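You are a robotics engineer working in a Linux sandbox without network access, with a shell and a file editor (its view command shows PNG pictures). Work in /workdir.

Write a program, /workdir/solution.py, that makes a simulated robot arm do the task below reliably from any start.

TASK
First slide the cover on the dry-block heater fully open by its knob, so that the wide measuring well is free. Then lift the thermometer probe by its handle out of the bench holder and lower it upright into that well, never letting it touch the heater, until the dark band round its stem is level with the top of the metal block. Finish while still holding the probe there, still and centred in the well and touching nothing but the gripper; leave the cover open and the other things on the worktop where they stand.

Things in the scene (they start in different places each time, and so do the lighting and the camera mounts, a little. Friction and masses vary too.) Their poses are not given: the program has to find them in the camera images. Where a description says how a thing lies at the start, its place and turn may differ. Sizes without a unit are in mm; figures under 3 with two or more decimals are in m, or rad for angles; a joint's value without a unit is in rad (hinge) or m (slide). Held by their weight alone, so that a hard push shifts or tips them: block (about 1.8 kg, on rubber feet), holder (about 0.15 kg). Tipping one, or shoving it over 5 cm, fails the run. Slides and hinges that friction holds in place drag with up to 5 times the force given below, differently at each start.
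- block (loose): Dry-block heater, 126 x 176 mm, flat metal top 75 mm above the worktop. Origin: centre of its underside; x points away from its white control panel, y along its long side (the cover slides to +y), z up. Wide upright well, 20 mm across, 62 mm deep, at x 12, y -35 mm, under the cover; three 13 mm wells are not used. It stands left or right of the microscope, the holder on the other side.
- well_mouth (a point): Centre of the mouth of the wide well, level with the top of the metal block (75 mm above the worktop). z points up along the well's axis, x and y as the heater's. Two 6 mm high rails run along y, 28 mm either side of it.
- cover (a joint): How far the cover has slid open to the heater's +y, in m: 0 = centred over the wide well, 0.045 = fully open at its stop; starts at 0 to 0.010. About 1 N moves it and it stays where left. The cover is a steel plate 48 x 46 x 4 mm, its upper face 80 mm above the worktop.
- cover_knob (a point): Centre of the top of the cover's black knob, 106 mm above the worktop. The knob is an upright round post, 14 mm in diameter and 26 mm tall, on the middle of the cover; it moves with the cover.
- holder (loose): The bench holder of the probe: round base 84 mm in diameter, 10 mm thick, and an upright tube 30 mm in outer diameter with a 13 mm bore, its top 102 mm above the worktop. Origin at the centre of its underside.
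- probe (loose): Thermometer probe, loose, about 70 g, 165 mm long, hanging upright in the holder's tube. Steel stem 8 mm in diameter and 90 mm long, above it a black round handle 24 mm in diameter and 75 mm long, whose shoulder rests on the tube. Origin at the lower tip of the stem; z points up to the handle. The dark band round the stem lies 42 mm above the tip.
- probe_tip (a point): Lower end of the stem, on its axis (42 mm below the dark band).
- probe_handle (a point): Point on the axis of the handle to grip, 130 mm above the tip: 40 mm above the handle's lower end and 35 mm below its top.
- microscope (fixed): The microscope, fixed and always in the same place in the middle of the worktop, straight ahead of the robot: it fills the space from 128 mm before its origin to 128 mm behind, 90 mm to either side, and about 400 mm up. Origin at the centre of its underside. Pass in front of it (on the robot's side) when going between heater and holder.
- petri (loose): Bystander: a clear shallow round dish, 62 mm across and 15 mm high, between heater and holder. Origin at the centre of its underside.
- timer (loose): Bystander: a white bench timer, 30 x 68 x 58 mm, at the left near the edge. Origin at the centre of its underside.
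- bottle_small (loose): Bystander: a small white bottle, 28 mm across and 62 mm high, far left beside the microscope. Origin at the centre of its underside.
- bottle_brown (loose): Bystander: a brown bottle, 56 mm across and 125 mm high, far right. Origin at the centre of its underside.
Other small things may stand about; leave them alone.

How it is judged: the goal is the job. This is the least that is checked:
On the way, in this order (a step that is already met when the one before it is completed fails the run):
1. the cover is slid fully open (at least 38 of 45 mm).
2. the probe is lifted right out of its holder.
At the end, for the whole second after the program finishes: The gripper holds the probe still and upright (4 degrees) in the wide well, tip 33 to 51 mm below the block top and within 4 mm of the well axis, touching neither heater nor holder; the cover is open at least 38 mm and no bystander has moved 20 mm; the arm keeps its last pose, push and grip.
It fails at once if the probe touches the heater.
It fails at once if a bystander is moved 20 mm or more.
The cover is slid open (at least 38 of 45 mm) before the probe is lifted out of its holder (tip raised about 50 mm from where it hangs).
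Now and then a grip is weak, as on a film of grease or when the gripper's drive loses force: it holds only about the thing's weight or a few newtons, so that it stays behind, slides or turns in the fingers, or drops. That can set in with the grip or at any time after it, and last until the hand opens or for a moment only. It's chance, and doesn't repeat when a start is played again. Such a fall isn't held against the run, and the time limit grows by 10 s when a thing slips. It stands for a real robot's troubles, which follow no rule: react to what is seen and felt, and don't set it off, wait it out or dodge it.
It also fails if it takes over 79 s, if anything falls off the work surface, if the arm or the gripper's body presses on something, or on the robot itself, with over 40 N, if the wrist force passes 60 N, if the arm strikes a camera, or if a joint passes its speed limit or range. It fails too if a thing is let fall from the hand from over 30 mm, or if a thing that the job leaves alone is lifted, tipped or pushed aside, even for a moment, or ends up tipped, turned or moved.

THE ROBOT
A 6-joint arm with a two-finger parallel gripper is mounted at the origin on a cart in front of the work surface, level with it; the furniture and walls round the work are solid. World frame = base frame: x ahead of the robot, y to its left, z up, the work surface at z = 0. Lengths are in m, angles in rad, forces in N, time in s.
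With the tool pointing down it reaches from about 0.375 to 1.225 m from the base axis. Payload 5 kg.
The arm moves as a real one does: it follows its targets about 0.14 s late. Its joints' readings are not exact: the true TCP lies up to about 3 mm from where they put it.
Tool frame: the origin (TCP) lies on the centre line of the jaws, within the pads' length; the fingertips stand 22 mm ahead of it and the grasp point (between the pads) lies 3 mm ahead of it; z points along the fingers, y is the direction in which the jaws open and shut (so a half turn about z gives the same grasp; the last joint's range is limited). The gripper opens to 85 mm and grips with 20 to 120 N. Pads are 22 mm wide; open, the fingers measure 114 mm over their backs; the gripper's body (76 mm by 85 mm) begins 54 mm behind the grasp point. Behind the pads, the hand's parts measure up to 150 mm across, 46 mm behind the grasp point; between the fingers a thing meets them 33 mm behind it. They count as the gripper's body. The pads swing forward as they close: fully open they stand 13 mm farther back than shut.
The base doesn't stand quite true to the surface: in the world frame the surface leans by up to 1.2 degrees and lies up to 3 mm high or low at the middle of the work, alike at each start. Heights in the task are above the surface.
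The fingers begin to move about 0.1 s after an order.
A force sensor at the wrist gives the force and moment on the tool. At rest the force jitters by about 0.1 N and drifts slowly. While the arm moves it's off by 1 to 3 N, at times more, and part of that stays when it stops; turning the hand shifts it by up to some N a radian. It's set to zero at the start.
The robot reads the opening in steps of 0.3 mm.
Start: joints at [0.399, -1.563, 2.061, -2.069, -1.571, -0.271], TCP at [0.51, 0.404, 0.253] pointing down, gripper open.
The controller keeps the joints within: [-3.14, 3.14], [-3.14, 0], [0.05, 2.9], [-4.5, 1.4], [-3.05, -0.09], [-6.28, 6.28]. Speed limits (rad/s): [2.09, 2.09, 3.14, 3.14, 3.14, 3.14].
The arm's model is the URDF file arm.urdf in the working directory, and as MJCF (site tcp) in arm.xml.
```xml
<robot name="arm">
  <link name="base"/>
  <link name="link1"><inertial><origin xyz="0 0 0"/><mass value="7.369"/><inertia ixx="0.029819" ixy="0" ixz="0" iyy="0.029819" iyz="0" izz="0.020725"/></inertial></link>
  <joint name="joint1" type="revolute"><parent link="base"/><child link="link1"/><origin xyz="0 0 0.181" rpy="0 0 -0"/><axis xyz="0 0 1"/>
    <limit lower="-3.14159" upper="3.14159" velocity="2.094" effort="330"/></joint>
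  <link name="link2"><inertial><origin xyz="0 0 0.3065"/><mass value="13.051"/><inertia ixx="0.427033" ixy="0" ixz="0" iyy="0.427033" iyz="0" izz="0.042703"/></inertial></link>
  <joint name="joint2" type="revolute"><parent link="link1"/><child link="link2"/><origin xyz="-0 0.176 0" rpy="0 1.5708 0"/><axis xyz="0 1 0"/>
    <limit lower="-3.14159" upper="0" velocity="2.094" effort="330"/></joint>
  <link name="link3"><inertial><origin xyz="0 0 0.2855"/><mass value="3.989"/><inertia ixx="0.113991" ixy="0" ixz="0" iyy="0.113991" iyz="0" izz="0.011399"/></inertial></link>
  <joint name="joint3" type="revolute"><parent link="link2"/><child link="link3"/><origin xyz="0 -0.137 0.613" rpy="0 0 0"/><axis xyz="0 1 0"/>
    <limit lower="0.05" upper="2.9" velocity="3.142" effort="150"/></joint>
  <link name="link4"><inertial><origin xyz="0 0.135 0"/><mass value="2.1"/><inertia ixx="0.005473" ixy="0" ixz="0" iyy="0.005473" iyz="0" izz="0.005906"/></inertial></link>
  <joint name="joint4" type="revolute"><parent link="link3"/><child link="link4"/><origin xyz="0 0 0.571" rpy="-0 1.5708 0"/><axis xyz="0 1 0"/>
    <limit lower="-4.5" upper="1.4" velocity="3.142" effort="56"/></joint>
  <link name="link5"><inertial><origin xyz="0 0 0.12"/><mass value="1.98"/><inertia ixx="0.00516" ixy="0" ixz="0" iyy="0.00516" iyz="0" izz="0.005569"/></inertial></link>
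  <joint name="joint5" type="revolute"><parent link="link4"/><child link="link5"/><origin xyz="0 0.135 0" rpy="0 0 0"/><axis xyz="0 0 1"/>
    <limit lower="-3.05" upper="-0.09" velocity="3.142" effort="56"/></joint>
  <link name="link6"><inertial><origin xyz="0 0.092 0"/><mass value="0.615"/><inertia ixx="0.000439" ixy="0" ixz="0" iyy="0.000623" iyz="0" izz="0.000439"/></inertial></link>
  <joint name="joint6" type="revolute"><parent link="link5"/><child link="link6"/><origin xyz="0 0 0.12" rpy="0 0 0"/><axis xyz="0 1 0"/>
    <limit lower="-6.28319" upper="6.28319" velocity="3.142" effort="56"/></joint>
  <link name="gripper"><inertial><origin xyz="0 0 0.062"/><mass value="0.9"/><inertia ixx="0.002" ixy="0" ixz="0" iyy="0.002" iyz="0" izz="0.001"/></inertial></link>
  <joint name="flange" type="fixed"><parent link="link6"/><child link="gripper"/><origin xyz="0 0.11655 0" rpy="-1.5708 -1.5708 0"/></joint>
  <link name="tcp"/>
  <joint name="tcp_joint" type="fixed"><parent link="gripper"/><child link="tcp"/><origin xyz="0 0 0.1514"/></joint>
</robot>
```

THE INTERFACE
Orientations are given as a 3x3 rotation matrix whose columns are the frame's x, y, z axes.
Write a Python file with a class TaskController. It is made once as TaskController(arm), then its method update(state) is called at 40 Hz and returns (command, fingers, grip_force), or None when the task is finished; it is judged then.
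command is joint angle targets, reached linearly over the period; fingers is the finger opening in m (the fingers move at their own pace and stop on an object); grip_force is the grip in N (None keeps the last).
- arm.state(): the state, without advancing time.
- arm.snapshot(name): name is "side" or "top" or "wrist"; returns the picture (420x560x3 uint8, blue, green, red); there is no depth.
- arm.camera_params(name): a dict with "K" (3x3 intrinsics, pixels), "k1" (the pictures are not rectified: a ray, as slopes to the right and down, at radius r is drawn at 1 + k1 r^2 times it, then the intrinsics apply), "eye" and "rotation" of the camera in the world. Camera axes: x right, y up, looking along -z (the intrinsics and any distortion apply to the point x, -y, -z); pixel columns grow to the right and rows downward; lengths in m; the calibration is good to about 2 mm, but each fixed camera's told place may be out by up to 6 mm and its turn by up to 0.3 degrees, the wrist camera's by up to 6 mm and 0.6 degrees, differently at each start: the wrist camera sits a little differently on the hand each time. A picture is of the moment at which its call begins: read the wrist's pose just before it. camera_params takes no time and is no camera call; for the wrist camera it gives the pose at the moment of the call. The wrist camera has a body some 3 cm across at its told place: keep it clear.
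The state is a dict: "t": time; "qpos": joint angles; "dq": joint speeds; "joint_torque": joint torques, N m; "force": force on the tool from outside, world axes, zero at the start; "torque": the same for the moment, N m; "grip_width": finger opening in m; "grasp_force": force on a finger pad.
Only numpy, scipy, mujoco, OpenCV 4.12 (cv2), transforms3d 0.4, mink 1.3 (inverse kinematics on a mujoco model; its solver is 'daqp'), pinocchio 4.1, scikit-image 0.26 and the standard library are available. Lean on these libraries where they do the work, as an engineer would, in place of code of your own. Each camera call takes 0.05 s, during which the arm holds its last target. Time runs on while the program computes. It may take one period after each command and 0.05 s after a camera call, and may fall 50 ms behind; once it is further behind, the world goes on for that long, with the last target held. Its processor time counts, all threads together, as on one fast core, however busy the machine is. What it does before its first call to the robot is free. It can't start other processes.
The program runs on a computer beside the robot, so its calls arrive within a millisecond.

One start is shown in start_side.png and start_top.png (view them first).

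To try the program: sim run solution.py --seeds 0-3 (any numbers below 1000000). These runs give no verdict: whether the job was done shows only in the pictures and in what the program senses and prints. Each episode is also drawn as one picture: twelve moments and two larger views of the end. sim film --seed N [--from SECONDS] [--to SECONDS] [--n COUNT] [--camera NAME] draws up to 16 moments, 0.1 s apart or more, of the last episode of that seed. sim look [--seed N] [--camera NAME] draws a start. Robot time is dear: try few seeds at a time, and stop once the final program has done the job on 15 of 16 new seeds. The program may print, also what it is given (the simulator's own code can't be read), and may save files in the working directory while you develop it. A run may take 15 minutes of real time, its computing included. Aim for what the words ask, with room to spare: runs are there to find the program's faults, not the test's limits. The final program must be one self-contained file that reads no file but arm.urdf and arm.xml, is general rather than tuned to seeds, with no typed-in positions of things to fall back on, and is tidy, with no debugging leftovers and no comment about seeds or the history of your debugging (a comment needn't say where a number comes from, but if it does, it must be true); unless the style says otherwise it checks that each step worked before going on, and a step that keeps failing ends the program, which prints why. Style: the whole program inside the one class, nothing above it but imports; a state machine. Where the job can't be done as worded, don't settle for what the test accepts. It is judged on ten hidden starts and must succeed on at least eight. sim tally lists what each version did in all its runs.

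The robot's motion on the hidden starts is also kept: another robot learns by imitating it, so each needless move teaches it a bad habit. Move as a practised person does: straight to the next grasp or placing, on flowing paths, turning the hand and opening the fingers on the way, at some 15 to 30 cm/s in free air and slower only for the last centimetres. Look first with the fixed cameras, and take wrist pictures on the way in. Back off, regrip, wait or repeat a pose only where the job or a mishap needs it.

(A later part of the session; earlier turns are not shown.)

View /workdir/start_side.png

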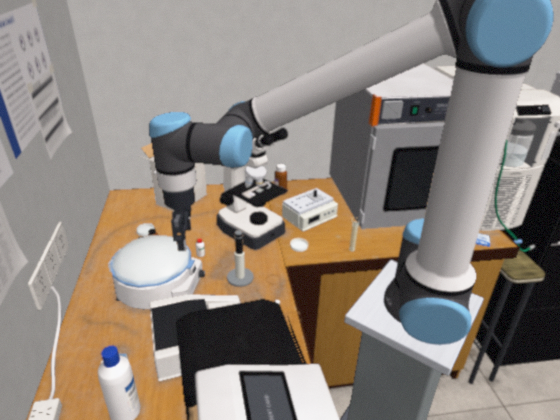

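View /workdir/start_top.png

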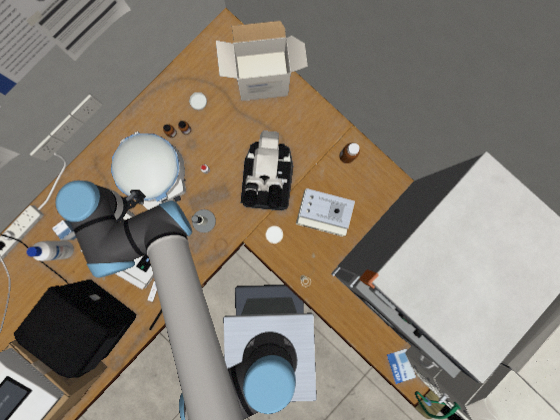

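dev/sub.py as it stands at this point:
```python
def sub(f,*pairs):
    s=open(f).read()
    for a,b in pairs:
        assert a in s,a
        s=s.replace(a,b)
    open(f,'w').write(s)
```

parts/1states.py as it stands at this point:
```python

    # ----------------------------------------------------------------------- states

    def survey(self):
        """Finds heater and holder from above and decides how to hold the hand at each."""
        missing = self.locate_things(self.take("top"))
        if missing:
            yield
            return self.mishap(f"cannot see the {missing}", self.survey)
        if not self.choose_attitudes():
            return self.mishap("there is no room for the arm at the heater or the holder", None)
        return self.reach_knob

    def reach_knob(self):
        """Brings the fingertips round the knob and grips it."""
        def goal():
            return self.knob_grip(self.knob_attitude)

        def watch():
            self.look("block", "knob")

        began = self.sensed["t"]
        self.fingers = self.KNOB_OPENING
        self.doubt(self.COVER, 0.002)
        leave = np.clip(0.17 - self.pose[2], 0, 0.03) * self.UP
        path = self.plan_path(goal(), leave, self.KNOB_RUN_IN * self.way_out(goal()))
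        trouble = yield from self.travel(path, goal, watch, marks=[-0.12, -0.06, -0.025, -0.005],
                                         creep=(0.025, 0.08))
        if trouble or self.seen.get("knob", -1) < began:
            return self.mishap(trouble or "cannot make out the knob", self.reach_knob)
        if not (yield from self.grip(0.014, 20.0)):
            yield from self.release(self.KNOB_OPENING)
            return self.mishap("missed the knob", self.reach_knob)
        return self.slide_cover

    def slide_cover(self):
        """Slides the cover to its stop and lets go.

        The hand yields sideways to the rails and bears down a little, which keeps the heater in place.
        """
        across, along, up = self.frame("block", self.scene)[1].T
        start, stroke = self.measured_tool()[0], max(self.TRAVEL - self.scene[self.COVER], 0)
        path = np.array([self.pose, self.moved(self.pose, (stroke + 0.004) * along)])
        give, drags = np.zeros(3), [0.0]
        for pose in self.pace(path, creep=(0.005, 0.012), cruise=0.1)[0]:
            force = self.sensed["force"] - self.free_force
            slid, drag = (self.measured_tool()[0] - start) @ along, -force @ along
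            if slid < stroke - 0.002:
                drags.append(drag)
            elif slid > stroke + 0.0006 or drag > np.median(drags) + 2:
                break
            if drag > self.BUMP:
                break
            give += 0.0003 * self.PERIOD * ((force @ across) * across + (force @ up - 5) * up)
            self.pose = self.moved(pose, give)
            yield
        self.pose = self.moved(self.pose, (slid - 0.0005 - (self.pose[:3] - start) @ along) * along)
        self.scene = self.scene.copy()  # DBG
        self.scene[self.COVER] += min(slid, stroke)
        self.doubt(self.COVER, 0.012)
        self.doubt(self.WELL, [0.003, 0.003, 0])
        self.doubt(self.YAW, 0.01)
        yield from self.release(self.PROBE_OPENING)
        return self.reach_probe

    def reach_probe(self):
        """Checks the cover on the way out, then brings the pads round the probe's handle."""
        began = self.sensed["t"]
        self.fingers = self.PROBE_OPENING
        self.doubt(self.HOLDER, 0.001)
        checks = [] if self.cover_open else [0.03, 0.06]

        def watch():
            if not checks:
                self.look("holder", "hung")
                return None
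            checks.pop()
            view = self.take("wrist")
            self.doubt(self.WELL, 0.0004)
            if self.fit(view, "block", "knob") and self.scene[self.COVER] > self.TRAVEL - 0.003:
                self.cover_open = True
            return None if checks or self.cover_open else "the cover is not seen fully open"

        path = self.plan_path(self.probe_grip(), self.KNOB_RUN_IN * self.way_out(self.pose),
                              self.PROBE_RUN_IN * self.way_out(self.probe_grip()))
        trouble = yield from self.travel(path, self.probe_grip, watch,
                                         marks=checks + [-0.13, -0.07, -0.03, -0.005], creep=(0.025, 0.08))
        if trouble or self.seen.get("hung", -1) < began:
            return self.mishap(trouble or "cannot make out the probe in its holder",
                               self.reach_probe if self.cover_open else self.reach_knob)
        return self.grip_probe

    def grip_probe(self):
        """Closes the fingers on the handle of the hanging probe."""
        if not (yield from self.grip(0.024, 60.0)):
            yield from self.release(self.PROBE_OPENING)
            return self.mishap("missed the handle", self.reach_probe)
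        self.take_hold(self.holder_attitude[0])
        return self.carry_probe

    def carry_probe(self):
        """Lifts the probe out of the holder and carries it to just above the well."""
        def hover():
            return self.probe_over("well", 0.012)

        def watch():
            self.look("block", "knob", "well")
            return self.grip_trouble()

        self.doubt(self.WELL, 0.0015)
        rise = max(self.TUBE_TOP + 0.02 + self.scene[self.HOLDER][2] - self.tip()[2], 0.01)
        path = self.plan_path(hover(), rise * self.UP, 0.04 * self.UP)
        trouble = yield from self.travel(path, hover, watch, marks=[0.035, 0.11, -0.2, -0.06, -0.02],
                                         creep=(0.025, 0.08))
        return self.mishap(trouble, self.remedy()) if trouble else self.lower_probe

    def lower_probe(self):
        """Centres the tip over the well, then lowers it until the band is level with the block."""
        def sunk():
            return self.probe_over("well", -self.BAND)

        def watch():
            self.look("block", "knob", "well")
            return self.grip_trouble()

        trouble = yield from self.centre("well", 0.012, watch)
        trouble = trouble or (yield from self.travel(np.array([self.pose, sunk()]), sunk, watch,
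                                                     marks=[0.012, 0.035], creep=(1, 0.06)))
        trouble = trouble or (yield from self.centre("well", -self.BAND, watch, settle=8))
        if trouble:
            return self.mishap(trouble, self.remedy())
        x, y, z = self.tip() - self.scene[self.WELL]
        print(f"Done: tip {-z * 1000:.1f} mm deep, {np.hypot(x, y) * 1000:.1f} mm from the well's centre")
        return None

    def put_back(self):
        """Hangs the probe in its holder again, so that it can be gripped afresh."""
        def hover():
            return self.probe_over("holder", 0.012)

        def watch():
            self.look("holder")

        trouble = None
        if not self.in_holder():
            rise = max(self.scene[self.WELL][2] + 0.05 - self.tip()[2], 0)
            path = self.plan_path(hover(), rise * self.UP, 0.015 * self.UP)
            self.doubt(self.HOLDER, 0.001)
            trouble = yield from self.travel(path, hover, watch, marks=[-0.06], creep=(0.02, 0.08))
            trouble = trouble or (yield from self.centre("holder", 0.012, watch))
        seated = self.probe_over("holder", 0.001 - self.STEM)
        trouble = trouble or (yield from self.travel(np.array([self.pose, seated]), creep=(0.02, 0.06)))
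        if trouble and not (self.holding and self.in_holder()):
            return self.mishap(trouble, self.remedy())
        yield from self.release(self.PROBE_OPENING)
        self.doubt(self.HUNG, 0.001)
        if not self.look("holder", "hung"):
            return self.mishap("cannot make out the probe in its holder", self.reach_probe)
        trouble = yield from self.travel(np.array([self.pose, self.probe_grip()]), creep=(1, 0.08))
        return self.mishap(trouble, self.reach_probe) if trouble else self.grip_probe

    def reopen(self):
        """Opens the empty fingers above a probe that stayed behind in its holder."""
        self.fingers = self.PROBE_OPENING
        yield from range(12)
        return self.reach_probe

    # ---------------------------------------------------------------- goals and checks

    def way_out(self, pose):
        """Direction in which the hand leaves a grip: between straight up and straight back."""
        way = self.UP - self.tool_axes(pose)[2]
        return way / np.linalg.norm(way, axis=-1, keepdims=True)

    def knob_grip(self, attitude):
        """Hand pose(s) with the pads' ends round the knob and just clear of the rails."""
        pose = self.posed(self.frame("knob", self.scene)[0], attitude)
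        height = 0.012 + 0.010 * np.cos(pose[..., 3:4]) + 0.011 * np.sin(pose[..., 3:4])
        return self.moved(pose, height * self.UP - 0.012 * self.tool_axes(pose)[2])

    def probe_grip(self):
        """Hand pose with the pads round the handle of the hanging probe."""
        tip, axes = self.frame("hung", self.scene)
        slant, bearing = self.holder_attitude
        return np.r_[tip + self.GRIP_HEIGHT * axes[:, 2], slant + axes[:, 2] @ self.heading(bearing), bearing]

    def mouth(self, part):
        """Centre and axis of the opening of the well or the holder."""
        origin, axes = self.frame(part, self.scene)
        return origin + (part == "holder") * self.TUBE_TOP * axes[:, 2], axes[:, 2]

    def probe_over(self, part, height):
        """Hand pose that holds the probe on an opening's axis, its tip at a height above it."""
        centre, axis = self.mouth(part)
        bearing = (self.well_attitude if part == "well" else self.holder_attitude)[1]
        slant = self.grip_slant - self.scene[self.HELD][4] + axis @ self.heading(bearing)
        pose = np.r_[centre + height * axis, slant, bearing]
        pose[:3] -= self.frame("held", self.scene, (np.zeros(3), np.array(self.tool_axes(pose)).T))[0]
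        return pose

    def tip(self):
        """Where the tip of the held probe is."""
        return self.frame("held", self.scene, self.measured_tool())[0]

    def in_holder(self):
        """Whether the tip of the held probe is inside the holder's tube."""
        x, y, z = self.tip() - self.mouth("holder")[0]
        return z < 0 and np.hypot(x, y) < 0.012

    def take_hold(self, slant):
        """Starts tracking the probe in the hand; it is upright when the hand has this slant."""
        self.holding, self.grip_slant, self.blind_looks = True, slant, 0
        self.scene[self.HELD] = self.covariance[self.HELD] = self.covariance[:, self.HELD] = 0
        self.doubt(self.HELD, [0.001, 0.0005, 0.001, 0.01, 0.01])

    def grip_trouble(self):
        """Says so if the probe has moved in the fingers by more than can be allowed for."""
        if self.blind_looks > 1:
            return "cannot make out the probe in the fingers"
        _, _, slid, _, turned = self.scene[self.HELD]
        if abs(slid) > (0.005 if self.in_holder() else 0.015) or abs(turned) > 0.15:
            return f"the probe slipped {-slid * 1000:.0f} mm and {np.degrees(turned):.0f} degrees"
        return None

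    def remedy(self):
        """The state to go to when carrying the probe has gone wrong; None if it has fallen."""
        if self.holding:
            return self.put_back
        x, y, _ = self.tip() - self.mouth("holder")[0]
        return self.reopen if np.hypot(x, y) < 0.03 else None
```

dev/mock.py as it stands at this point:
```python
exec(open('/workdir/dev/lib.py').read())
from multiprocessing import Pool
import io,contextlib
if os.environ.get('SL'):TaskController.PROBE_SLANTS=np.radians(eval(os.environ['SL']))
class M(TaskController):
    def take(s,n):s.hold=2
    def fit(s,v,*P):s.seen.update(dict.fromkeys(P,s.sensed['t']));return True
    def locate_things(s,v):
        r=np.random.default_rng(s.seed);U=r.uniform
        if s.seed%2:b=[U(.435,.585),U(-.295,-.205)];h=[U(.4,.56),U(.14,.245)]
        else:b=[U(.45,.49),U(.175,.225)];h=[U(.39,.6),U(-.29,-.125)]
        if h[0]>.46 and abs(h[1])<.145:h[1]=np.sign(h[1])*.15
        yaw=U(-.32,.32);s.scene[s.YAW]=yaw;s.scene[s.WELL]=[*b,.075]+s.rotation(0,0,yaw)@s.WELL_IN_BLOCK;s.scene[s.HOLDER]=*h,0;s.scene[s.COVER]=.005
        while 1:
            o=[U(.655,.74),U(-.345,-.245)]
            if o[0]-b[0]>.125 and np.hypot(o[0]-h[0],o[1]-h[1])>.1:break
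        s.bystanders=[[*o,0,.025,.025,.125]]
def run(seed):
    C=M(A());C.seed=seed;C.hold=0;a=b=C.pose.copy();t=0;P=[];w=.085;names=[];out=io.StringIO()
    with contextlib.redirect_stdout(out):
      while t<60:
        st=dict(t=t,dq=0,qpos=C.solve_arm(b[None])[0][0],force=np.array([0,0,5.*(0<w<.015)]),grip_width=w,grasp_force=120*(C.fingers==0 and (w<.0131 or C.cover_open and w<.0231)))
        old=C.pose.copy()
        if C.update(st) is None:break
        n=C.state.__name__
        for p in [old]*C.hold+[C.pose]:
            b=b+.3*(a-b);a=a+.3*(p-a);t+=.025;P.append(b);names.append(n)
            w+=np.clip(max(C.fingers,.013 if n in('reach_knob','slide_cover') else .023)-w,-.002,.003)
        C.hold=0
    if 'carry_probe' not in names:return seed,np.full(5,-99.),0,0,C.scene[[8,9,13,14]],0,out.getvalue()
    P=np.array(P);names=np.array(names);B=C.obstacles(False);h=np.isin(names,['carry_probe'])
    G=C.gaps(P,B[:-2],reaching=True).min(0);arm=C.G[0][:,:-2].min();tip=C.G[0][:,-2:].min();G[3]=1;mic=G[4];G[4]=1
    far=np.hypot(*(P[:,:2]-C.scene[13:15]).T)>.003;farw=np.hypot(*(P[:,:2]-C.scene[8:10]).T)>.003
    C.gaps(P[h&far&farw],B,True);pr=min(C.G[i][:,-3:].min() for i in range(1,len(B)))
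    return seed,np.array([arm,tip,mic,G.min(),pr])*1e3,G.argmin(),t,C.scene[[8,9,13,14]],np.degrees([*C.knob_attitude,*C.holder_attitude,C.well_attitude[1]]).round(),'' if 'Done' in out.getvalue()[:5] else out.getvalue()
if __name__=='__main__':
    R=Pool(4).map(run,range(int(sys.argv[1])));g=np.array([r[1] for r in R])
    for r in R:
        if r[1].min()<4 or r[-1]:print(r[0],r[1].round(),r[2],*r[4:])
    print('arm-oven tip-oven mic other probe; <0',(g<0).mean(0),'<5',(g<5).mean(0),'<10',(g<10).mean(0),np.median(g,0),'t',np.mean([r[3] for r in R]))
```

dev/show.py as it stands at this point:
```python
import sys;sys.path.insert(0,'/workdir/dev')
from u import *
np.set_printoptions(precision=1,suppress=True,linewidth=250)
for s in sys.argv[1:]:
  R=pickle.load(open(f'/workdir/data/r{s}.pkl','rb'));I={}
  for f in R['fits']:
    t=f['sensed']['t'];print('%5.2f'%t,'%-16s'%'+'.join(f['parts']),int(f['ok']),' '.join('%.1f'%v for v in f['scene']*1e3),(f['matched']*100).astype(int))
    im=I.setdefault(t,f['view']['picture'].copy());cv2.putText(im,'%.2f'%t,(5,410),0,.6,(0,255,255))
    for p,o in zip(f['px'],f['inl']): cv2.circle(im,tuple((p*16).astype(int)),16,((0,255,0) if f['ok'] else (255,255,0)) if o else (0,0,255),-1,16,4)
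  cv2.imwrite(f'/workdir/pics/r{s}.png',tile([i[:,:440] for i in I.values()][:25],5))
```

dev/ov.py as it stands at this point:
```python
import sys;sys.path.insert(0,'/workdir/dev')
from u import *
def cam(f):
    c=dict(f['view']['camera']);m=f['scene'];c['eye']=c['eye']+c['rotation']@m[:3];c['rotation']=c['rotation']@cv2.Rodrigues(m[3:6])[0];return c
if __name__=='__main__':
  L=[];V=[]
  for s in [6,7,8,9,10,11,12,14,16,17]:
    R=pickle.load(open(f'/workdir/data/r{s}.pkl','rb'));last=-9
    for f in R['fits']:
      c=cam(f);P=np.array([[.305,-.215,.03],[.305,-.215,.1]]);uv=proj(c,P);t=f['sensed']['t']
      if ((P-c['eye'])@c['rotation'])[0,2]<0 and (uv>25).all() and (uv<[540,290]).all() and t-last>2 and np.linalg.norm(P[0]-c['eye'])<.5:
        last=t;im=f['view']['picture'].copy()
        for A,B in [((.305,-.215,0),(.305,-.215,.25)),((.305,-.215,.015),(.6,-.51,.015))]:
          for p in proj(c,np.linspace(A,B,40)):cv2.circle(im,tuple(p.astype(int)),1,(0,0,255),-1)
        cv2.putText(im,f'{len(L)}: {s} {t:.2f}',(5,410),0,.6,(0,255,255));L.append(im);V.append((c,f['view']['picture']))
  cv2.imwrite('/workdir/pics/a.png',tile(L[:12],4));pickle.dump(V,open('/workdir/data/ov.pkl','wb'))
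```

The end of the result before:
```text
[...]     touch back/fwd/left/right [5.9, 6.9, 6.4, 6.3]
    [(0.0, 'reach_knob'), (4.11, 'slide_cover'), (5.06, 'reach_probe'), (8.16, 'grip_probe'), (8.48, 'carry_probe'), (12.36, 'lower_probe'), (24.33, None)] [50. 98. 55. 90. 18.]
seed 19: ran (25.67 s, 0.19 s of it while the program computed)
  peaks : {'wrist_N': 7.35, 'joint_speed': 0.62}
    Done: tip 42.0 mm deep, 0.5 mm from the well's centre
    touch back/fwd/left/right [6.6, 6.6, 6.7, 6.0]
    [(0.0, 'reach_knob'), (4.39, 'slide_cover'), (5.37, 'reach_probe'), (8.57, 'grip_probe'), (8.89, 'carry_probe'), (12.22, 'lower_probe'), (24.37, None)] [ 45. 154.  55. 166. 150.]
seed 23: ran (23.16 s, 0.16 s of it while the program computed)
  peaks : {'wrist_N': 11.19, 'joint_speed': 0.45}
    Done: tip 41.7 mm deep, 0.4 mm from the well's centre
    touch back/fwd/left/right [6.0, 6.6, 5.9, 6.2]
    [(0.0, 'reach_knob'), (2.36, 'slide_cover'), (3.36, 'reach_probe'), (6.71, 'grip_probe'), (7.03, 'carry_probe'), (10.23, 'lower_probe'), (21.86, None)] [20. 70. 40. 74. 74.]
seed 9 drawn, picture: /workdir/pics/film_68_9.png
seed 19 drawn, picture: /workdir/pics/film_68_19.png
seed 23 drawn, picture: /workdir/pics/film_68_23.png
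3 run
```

```bash
cd /workdir; python3 dev/show.py 21 | grep -v pads | cut -c1-170 | head -12; python3 - <<'E'
import sys;sys.path.insert(0,'dev')
from sub import sub
sub('parts/1states.py',("""        self.scene[self.COVER] += min(slid, stroke)
        self.doubt(self.COVER, 0.012)
""","""        # The knob may have slipped out anywhere on the way: the next picture tells.
        self.scene[self.COVER] += stroke / 2
        self.doubt(self.COVER, stroke / 2 + 0.002)
"""),("""            self.look("block", "knob")
""","""            self.look("block", "knob")
            return "cannot make out the knob" if self.arriving_blind("knob", began, goal()) else None
"""),("""        if trouble or self.seen.get("knob", -1) < began:
            return self.mishap(trouble or "cannot make out the knob", self.reach_knob)""","""        if trouble:
            return self.mishap(trouble, self.reach_knob)"""),
("""                self.look("holder", "hung")
                return None""","""                self.look("holder", "hung")
                blind = self.arriving_blind("hung", began, self.probe_grip())
                return "cannot make out the probe in its holder" if blind else None"""),
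("""        if trouble or self.seen.get("hung", -1) < began:
            return self.mishap(trouble or "cannot make out the probe in its holder",
                               self.reach_probe if""","""        if trouble:
            return self.mishap(trouble, self.reach_probe if"""),
("    def tip(self):",'''    def arriving_blind(self, part, since, goal):
        """Whether the hand is almost at a part that no picture on the way has shown."""
        return self.seen.get(part, -1) < since and np.linalg.norm((goal - self.pose)[:3]) < 0.03

    def tip(self):'''))
E
cat > dev/cv.py <<'E'
exec(open('/workdir/dev/lib.py').read())
C=TaskController(A())
for s in [9,11,15,19,20,21,22,23,24,25,26]:
    R=pickle.load(open(f'data/r{s}.pkl','rb'));t=R['ev'][1][0];c0=[f for f in R['fits'] if f['sensed']['t']<t][-1]['scene'][12];o=[]
    F=[f for f in R['fits'] if f['sensed']['t']>t][:2]
    for f in F:
        C.scene,C.covariance=[x.copy() for x in F[0]['prior']];C.scene[12]=(c0+.045)/2;C.covariance[12,12]=((.045-c0)/2+.002)**2;C.sensed=f['sensed']
        ok=C.fit(dict(f['view'],picture=cv2.GaussianBlur(f['view']['picture'].astype(np.float32),(0,0),.7)),'block','knob');o.append((ok,round(float(C.dbg['scene'][12])*1e3,1),C.dbg['matched']))
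    print(s,o)
for s in range(27):
    try:v=pickle.load(open(f'data/r{s}.pkl','rb'));sc=v['scene'];v=v['fixed'][0][2]
    except:continue
    C.scene[:]=0;print(s,C.locate_things(dict(v,picture=cv2.GaussianBlur(v['picture'].astype(np.float32),(0,0),.7))),((C.scene[:16]-sc[:16])[[8,9,11,13,14]]*1e3).round(),np.array(C.bystanders)[:,:2])
E
python3 dev/cv.py
```

```text
 1.13 block            1 -0.3 -1.0 -0.5 0.4 -0.4 -0.0 1.7 2.6 482.2 186.5 77.6 -250.4 5.0 487.0 -207.0 0.0 0.0 0.0 0.0 0.0 0.0 0.0 0.0 -0.4 [100]
 1.36 block+knob       1 -0.4 -1.1 -0.5 0.7 -0.4 0.1 4.1 5.4 482.3 186.8 77.4 -250.2 2.2 487.0 -207.0 0.0 0.0 0.0 0.0 0.0 0.0 0.0 0.0 0.3 [100 100]
 1.61 block+knob       1 -0.2 -1.1 -0.6 0.6 0.5 -0.2 5.6 6.3 482.1 186.6 77.1 -250.1 2.2 487.0 -207.0 0.0 0.0 0.0 0.0 0.0 0.0 0.0 0.0 -0.6 [ 93 100]
 1.86 block+knob       1 -0.2 -1.1 -0.7 0.3 0.8 -0.1 6.5 6.5 482.0 186.5 77.1 -250.0 2.1 487.0 -207.0 0.0 0.0 0.0 0.0 0.0 0.0 0.0 0.0 -0.9 [ 92 100]
 3.58 block+knob       0 -0.2 -1.1 -0.6 0.3 0.8 0.0 6.8 6.4 481.7 186.6 77.2 -249.7 33.5 487.0 -207.0 0.0 0.0 0.0 0.0 0.0 0.0 0.0 0.0 -0.7 [100  50]
 3.76 block+knob       0 -0.2 -1.1 -0.6 0.3 0.8 -0.0 6.6 6.6 481.7 186.6 77.2 -250.0 33.1 487.0 -207.0 0.0 0.0 0.0 0.0 0.0 0.0 0.0 0.0 -0.7 [100  19]
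 3.83 block+knob       0 -0.2 -1.1 -0.6 0.3 0.9 0.1 6.7 6.7 481.8 186.6 77.3 -250.5 33.0 487.0 -207.0 0.0 0.0 0.0 0.0 0.0 0.0 0.0 0.0 -0.7 [100  17]
 4.01 block+knob       0 -0.2 -1.1 -0.6 0.3 1.0 0.0 6.7 7.0 482.0 186.8 77.2 -250.2 32.7 487.0 -207.0 0.0 0.0 0.0 0.0 0.0 0.0 0.0 0.0 -0.9 [98 26]
 4.38 block+knob       0 -0.1 -1.1 -0.6 0.3 1.1 0.1 6.6 6.8 481.8 186.7 77.1 -250.3 33.1 487.0 -207.0 0.0 0.0 0.0 0.0 0.0 0.0 0.0 0.0 -0.9 [100  24]
 4.63 block+knob       0 -0.1 -1.1 -0.6 0.3 1.1 0.1 7.0 6.8 481.8 186.5 77.1 -249.8 33.3 487.0 -207.0 0.0 0.0 0.0 0.0 0.0 0.0 0.0 0.0 -0.9 [100  40]
 4.81 block            1 -0.1 -1.1 -0.6 0.3 1.2 0.2 7.0 6.8 481.7 186.4 77.2 -249.9 45.0 487.0 -207.0 0.0 0.0 0.0 0.0 0.0 0.0 0.0 0.0 -0.9 [100]
 5.48 block+knob       0 -0.1 -1.1 -0.5 0.1 1.4 0.4 7.0 7.0 481.8 186.6 77.1 -249.9 33.3 487.0 -207.0 0.0 0.0 0.0 0.0 0.0 0.0 0.0 0.0 -0.8 [100  26]
9 [(True, 44.8, array([0.884, 1.   ])), (True, 44.9, array([0.953, 1.   ]))]
11 [(True, 23.9, array([0.833])), (False, 12.7, array([0.879, 0.077]))]
15 [(True, 27.3, array([1.])), (False, 27.3, array([1.]))]
19 [(True, 45.3, array([0.894, 0.909])), (True, 45.1, array([0.915, 0.706]))]
20 [(True, 22.9, array([0.855])), (True, 45.0, array([0.871, 1.   ]))]
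21 [(True, 23.6, array([1.])), (True, 15.0, array([1., 1.]))]
22 [(True, 24.2, array([1.])), (True, 45.0, array([1., 1.]))]
23 [(True, 24.7, array([0.767])), (False, 17.2, array([0.75 , 0.231]))]
24 [(True, 30.2, array([0.974, 0.95 ])), (True, 30.2, array([0.989, 1.   ]))]
25 [(True, 26.4, array([0.967])), (True, 45.1, array([0.985, 1.   ]))]
26 [(True, 24.7, array([1.])), (True, 43.1, array([0.931, 0.824]))]
0 None [  7.  -3. -23.   2.  -1.] [[ 0.727 -0.318]]
1 None [-5.  6. 13. -3.  7.] [[ 0.658 -0.339]]
2 None [ 5.  0. 23.  2.  1.] [[ 0.709 -0.33 ]]
3 None [  1.  -7. -14.   2.  -7.] [[ 0.676 -0.321]]
4 None [-3. -1.  2. -5.  3.] [[ 0.724 -0.306]]
5 None [ -3.  -7. -20.   3.  -2.] [[ 0.658 -0.255]]
6 None [ 0. -8.  9. -2. -4.] [[ 0.706 -0.303]]
7 None [ 0. -0. -8. -2. -3.] [[ 0.736 -0.306]]
8 None [ 2. -7. 10. -3. -7.] [[ 0.706 -0.291]]
9 None [7. 1. 8. 7. 0.] [[ 0.721 -0.318]]
10 None [ 2. -1.  2. -2.  3.] [[ 0.676 -0.312]]
11 None [-5. -4.  3. -8. -3.] [[ 0.691 -0.342]]
12 None [  1.   3. -17.   3.   3.] [[ 0.673 -0.249]]
13 None [ 8.  3.  2. 14.  2.] [[ 0.685 -0.303]]
14 None [-2.  6.  0. -1.  3.] [[ 0.709 -0.3  ]]
15 None [ 2. -3. -5. -2. -1.] [[ 0.7   -0.324]]
16 None [ -5.  -6. -11.  -4.  -8.] [[ 0.703 -0.303]]
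17 None [-2. -3. 11. -8. -2.] [[ 0.691 -0.3  ]]
18 None [3. 5. 3. 3. 3.] [[ 0.658 -0.279]]
19 None [ 5.  5. 19.  5.  5.] [[ 0.67  -0.309]]
20 None [ -0.  -8.  18.  -2. -10.] [[ 0.664 -0.288]]
21 None [5. 2. 5. 0. 0.] [[ 0.73  -0.315]]
22 None [-1. -5.  8.  1. -5.] [[ 0.724 -0.321]]
23 None [  1. -10. -10.  -3.  -7.] [[ 0.712 -0.321]]
24 None [-3.  6.  0. -2.  6.] [[ 0.691 -0.288]]
25 None [-5. -6. 11. -4. -5.] [[ 0.604 -0.438]]
26 None [ -5.  -1. -20.  -8.   4.] [[ 0.673 -0.327]]
```

```bash
cd /workdir; python3 - <<'E'
exec(open('/workdir/dev/lib.py').read())
C=TaskController(A());L=[]
x,y=np.mgrid[-42:43,-42:43]*C.CELL
for s in range(27):
    v=pickle.load(open(f'data/r{s}.pkl','rb'))['fixed'][0][2];raw=v['picture'];v=dict(v,picture=cv2.GaussianBlur(raw.astype(np.float32),(0,0),.7))
    g,p,b=C.plan_view(v,.125);o=[];p0=p.copy()
    for _ in range(3):
        r=C.match_shape(p,g,np.hypot(x,y)-.018,.02);o.append(np.array(r));p[np.linalg.norm(C.CELLS-r[1:],axis=2)<.04]=0
    print(s,*o)
    if s==25:cv2.imwrite('pics/a.png',np.vstack([cv2.resize(raw[100:300,120:440],None,fx=3,fy=3),cv2.cvtColor(cv2.resize((p0[::-1,::-1]*155+g[::-1,::-1]*100).astype(np.uint8),(960,600)),8)]))
E
```

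View /workdir/pics/a.png

```text
0 [ 0.672  0.727 -0.318] [ 0.373  0.43  -0.021] [0.371 0.502 0.111]
1 [ 0.732  0.658 -0.339] [ 0.417  0.559 -0.333] [ 0.382  0.379 -0.021]
2 [ 0.683  0.709 -0.33 ] [ 0.375  0.43  -0.039] [0.344 0.484 0.114]
3 [ 0.704  0.676 -0.321] [ 0.418  0.55  -0.345] [0.374 0.463 0.024]
4 [ 0.688  0.724 -0.306] [0.358 0.4   0.003] [0.335 0.505 0.129]
5 [ 0.735  0.658 -0.255] [ 0.408  0.46  -0.267] [ 0.388  0.55  -0.282]
6 [ 0.705  0.706 -0.303] [ 0.371  0.448 -0.03 ] [0.307 0.517 0.252]
7 [ 0.68   0.736 -0.306] [ 0.394  0.568 -0.339] [ 0.383  0.478 -0.321]
8 [ 0.716  0.706 -0.291] [0.369 0.505 0.129] [ 0.362  0.4   -0.042]
9 [ 0.681  0.721 -0.318] [ 0.388  0.493 -0.312] [0.371 0.457 0.021]
10 [ 0.727  0.676 -0.312] [0.393 0.502 0.096] [0.391 0.415 0.117]
11 [ 0.68   0.691 -0.342] [ 0.374  0.394 -0.003] [ 0.373  0.757 -0.009]
12 [ 0.717  0.673 -0.249] [ 0.422  0.538 -0.282] [ 0.397  0.565 -0.147]
13 [ 0.707  0.685 -0.303] [ 0.424  0.58  -0.282] [ 0.396  0.598 -0.144]
14 [ 0.694  0.709 -0.3  ] [ 0.411  0.607 -0.27 ] [ 0.4    0.517 -0.285]
15 [ 0.702  0.7   -0.324] [ 0.36   0.451 -0.033] [0.313 0.499 0.132]
16 [ 0.704  0.703 -0.303] [ 0.393  0.604 -0.333] [0.364 0.469 0.021]
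17 [ 0.758  0.691 -0.3  ] [ 0.373  0.409 -0.015] [0.362 0.514 0.114]
18 [ 0.726  0.658 -0.279] [ 0.419  0.529 -0.294] [ 0.389  0.562 -0.159]
19 [ 0.709  0.67  -0.309] [ 0.421  0.568 -0.279] [ 0.398  0.604 -0.147]
20 [ 0.695  0.664 -0.288] [ 0.416  0.49  -0.27 ] [ 0.393  0.4   -0.27 ]
21 [ 0.685  0.73  -0.315] [0.365 0.445 0.036] [0.301 0.508 0.135]
22 [ 0.705  0.724 -0.321] [ 0.408  0.451 -0.105] [ 0.395  0.463 -0.243]
23 [ 0.727  0.712 -0.321] [ 0.376  0.403 -0.006] [0.349 0.502 0.129]
24 [ 0.739  0.691 -0.288] [ 0.389  0.583 -0.306] [ 0.381  0.493 -0.303]
25 [ 0.674  0.604 -0.438] [ 0.366  0.418 -0.027] [ 0.352  0.757 -0.012]
26 [ 0.709  0.673 -0.327] [ 0.369  0.367 -0.015] [0.342 0.517 0.129]
```

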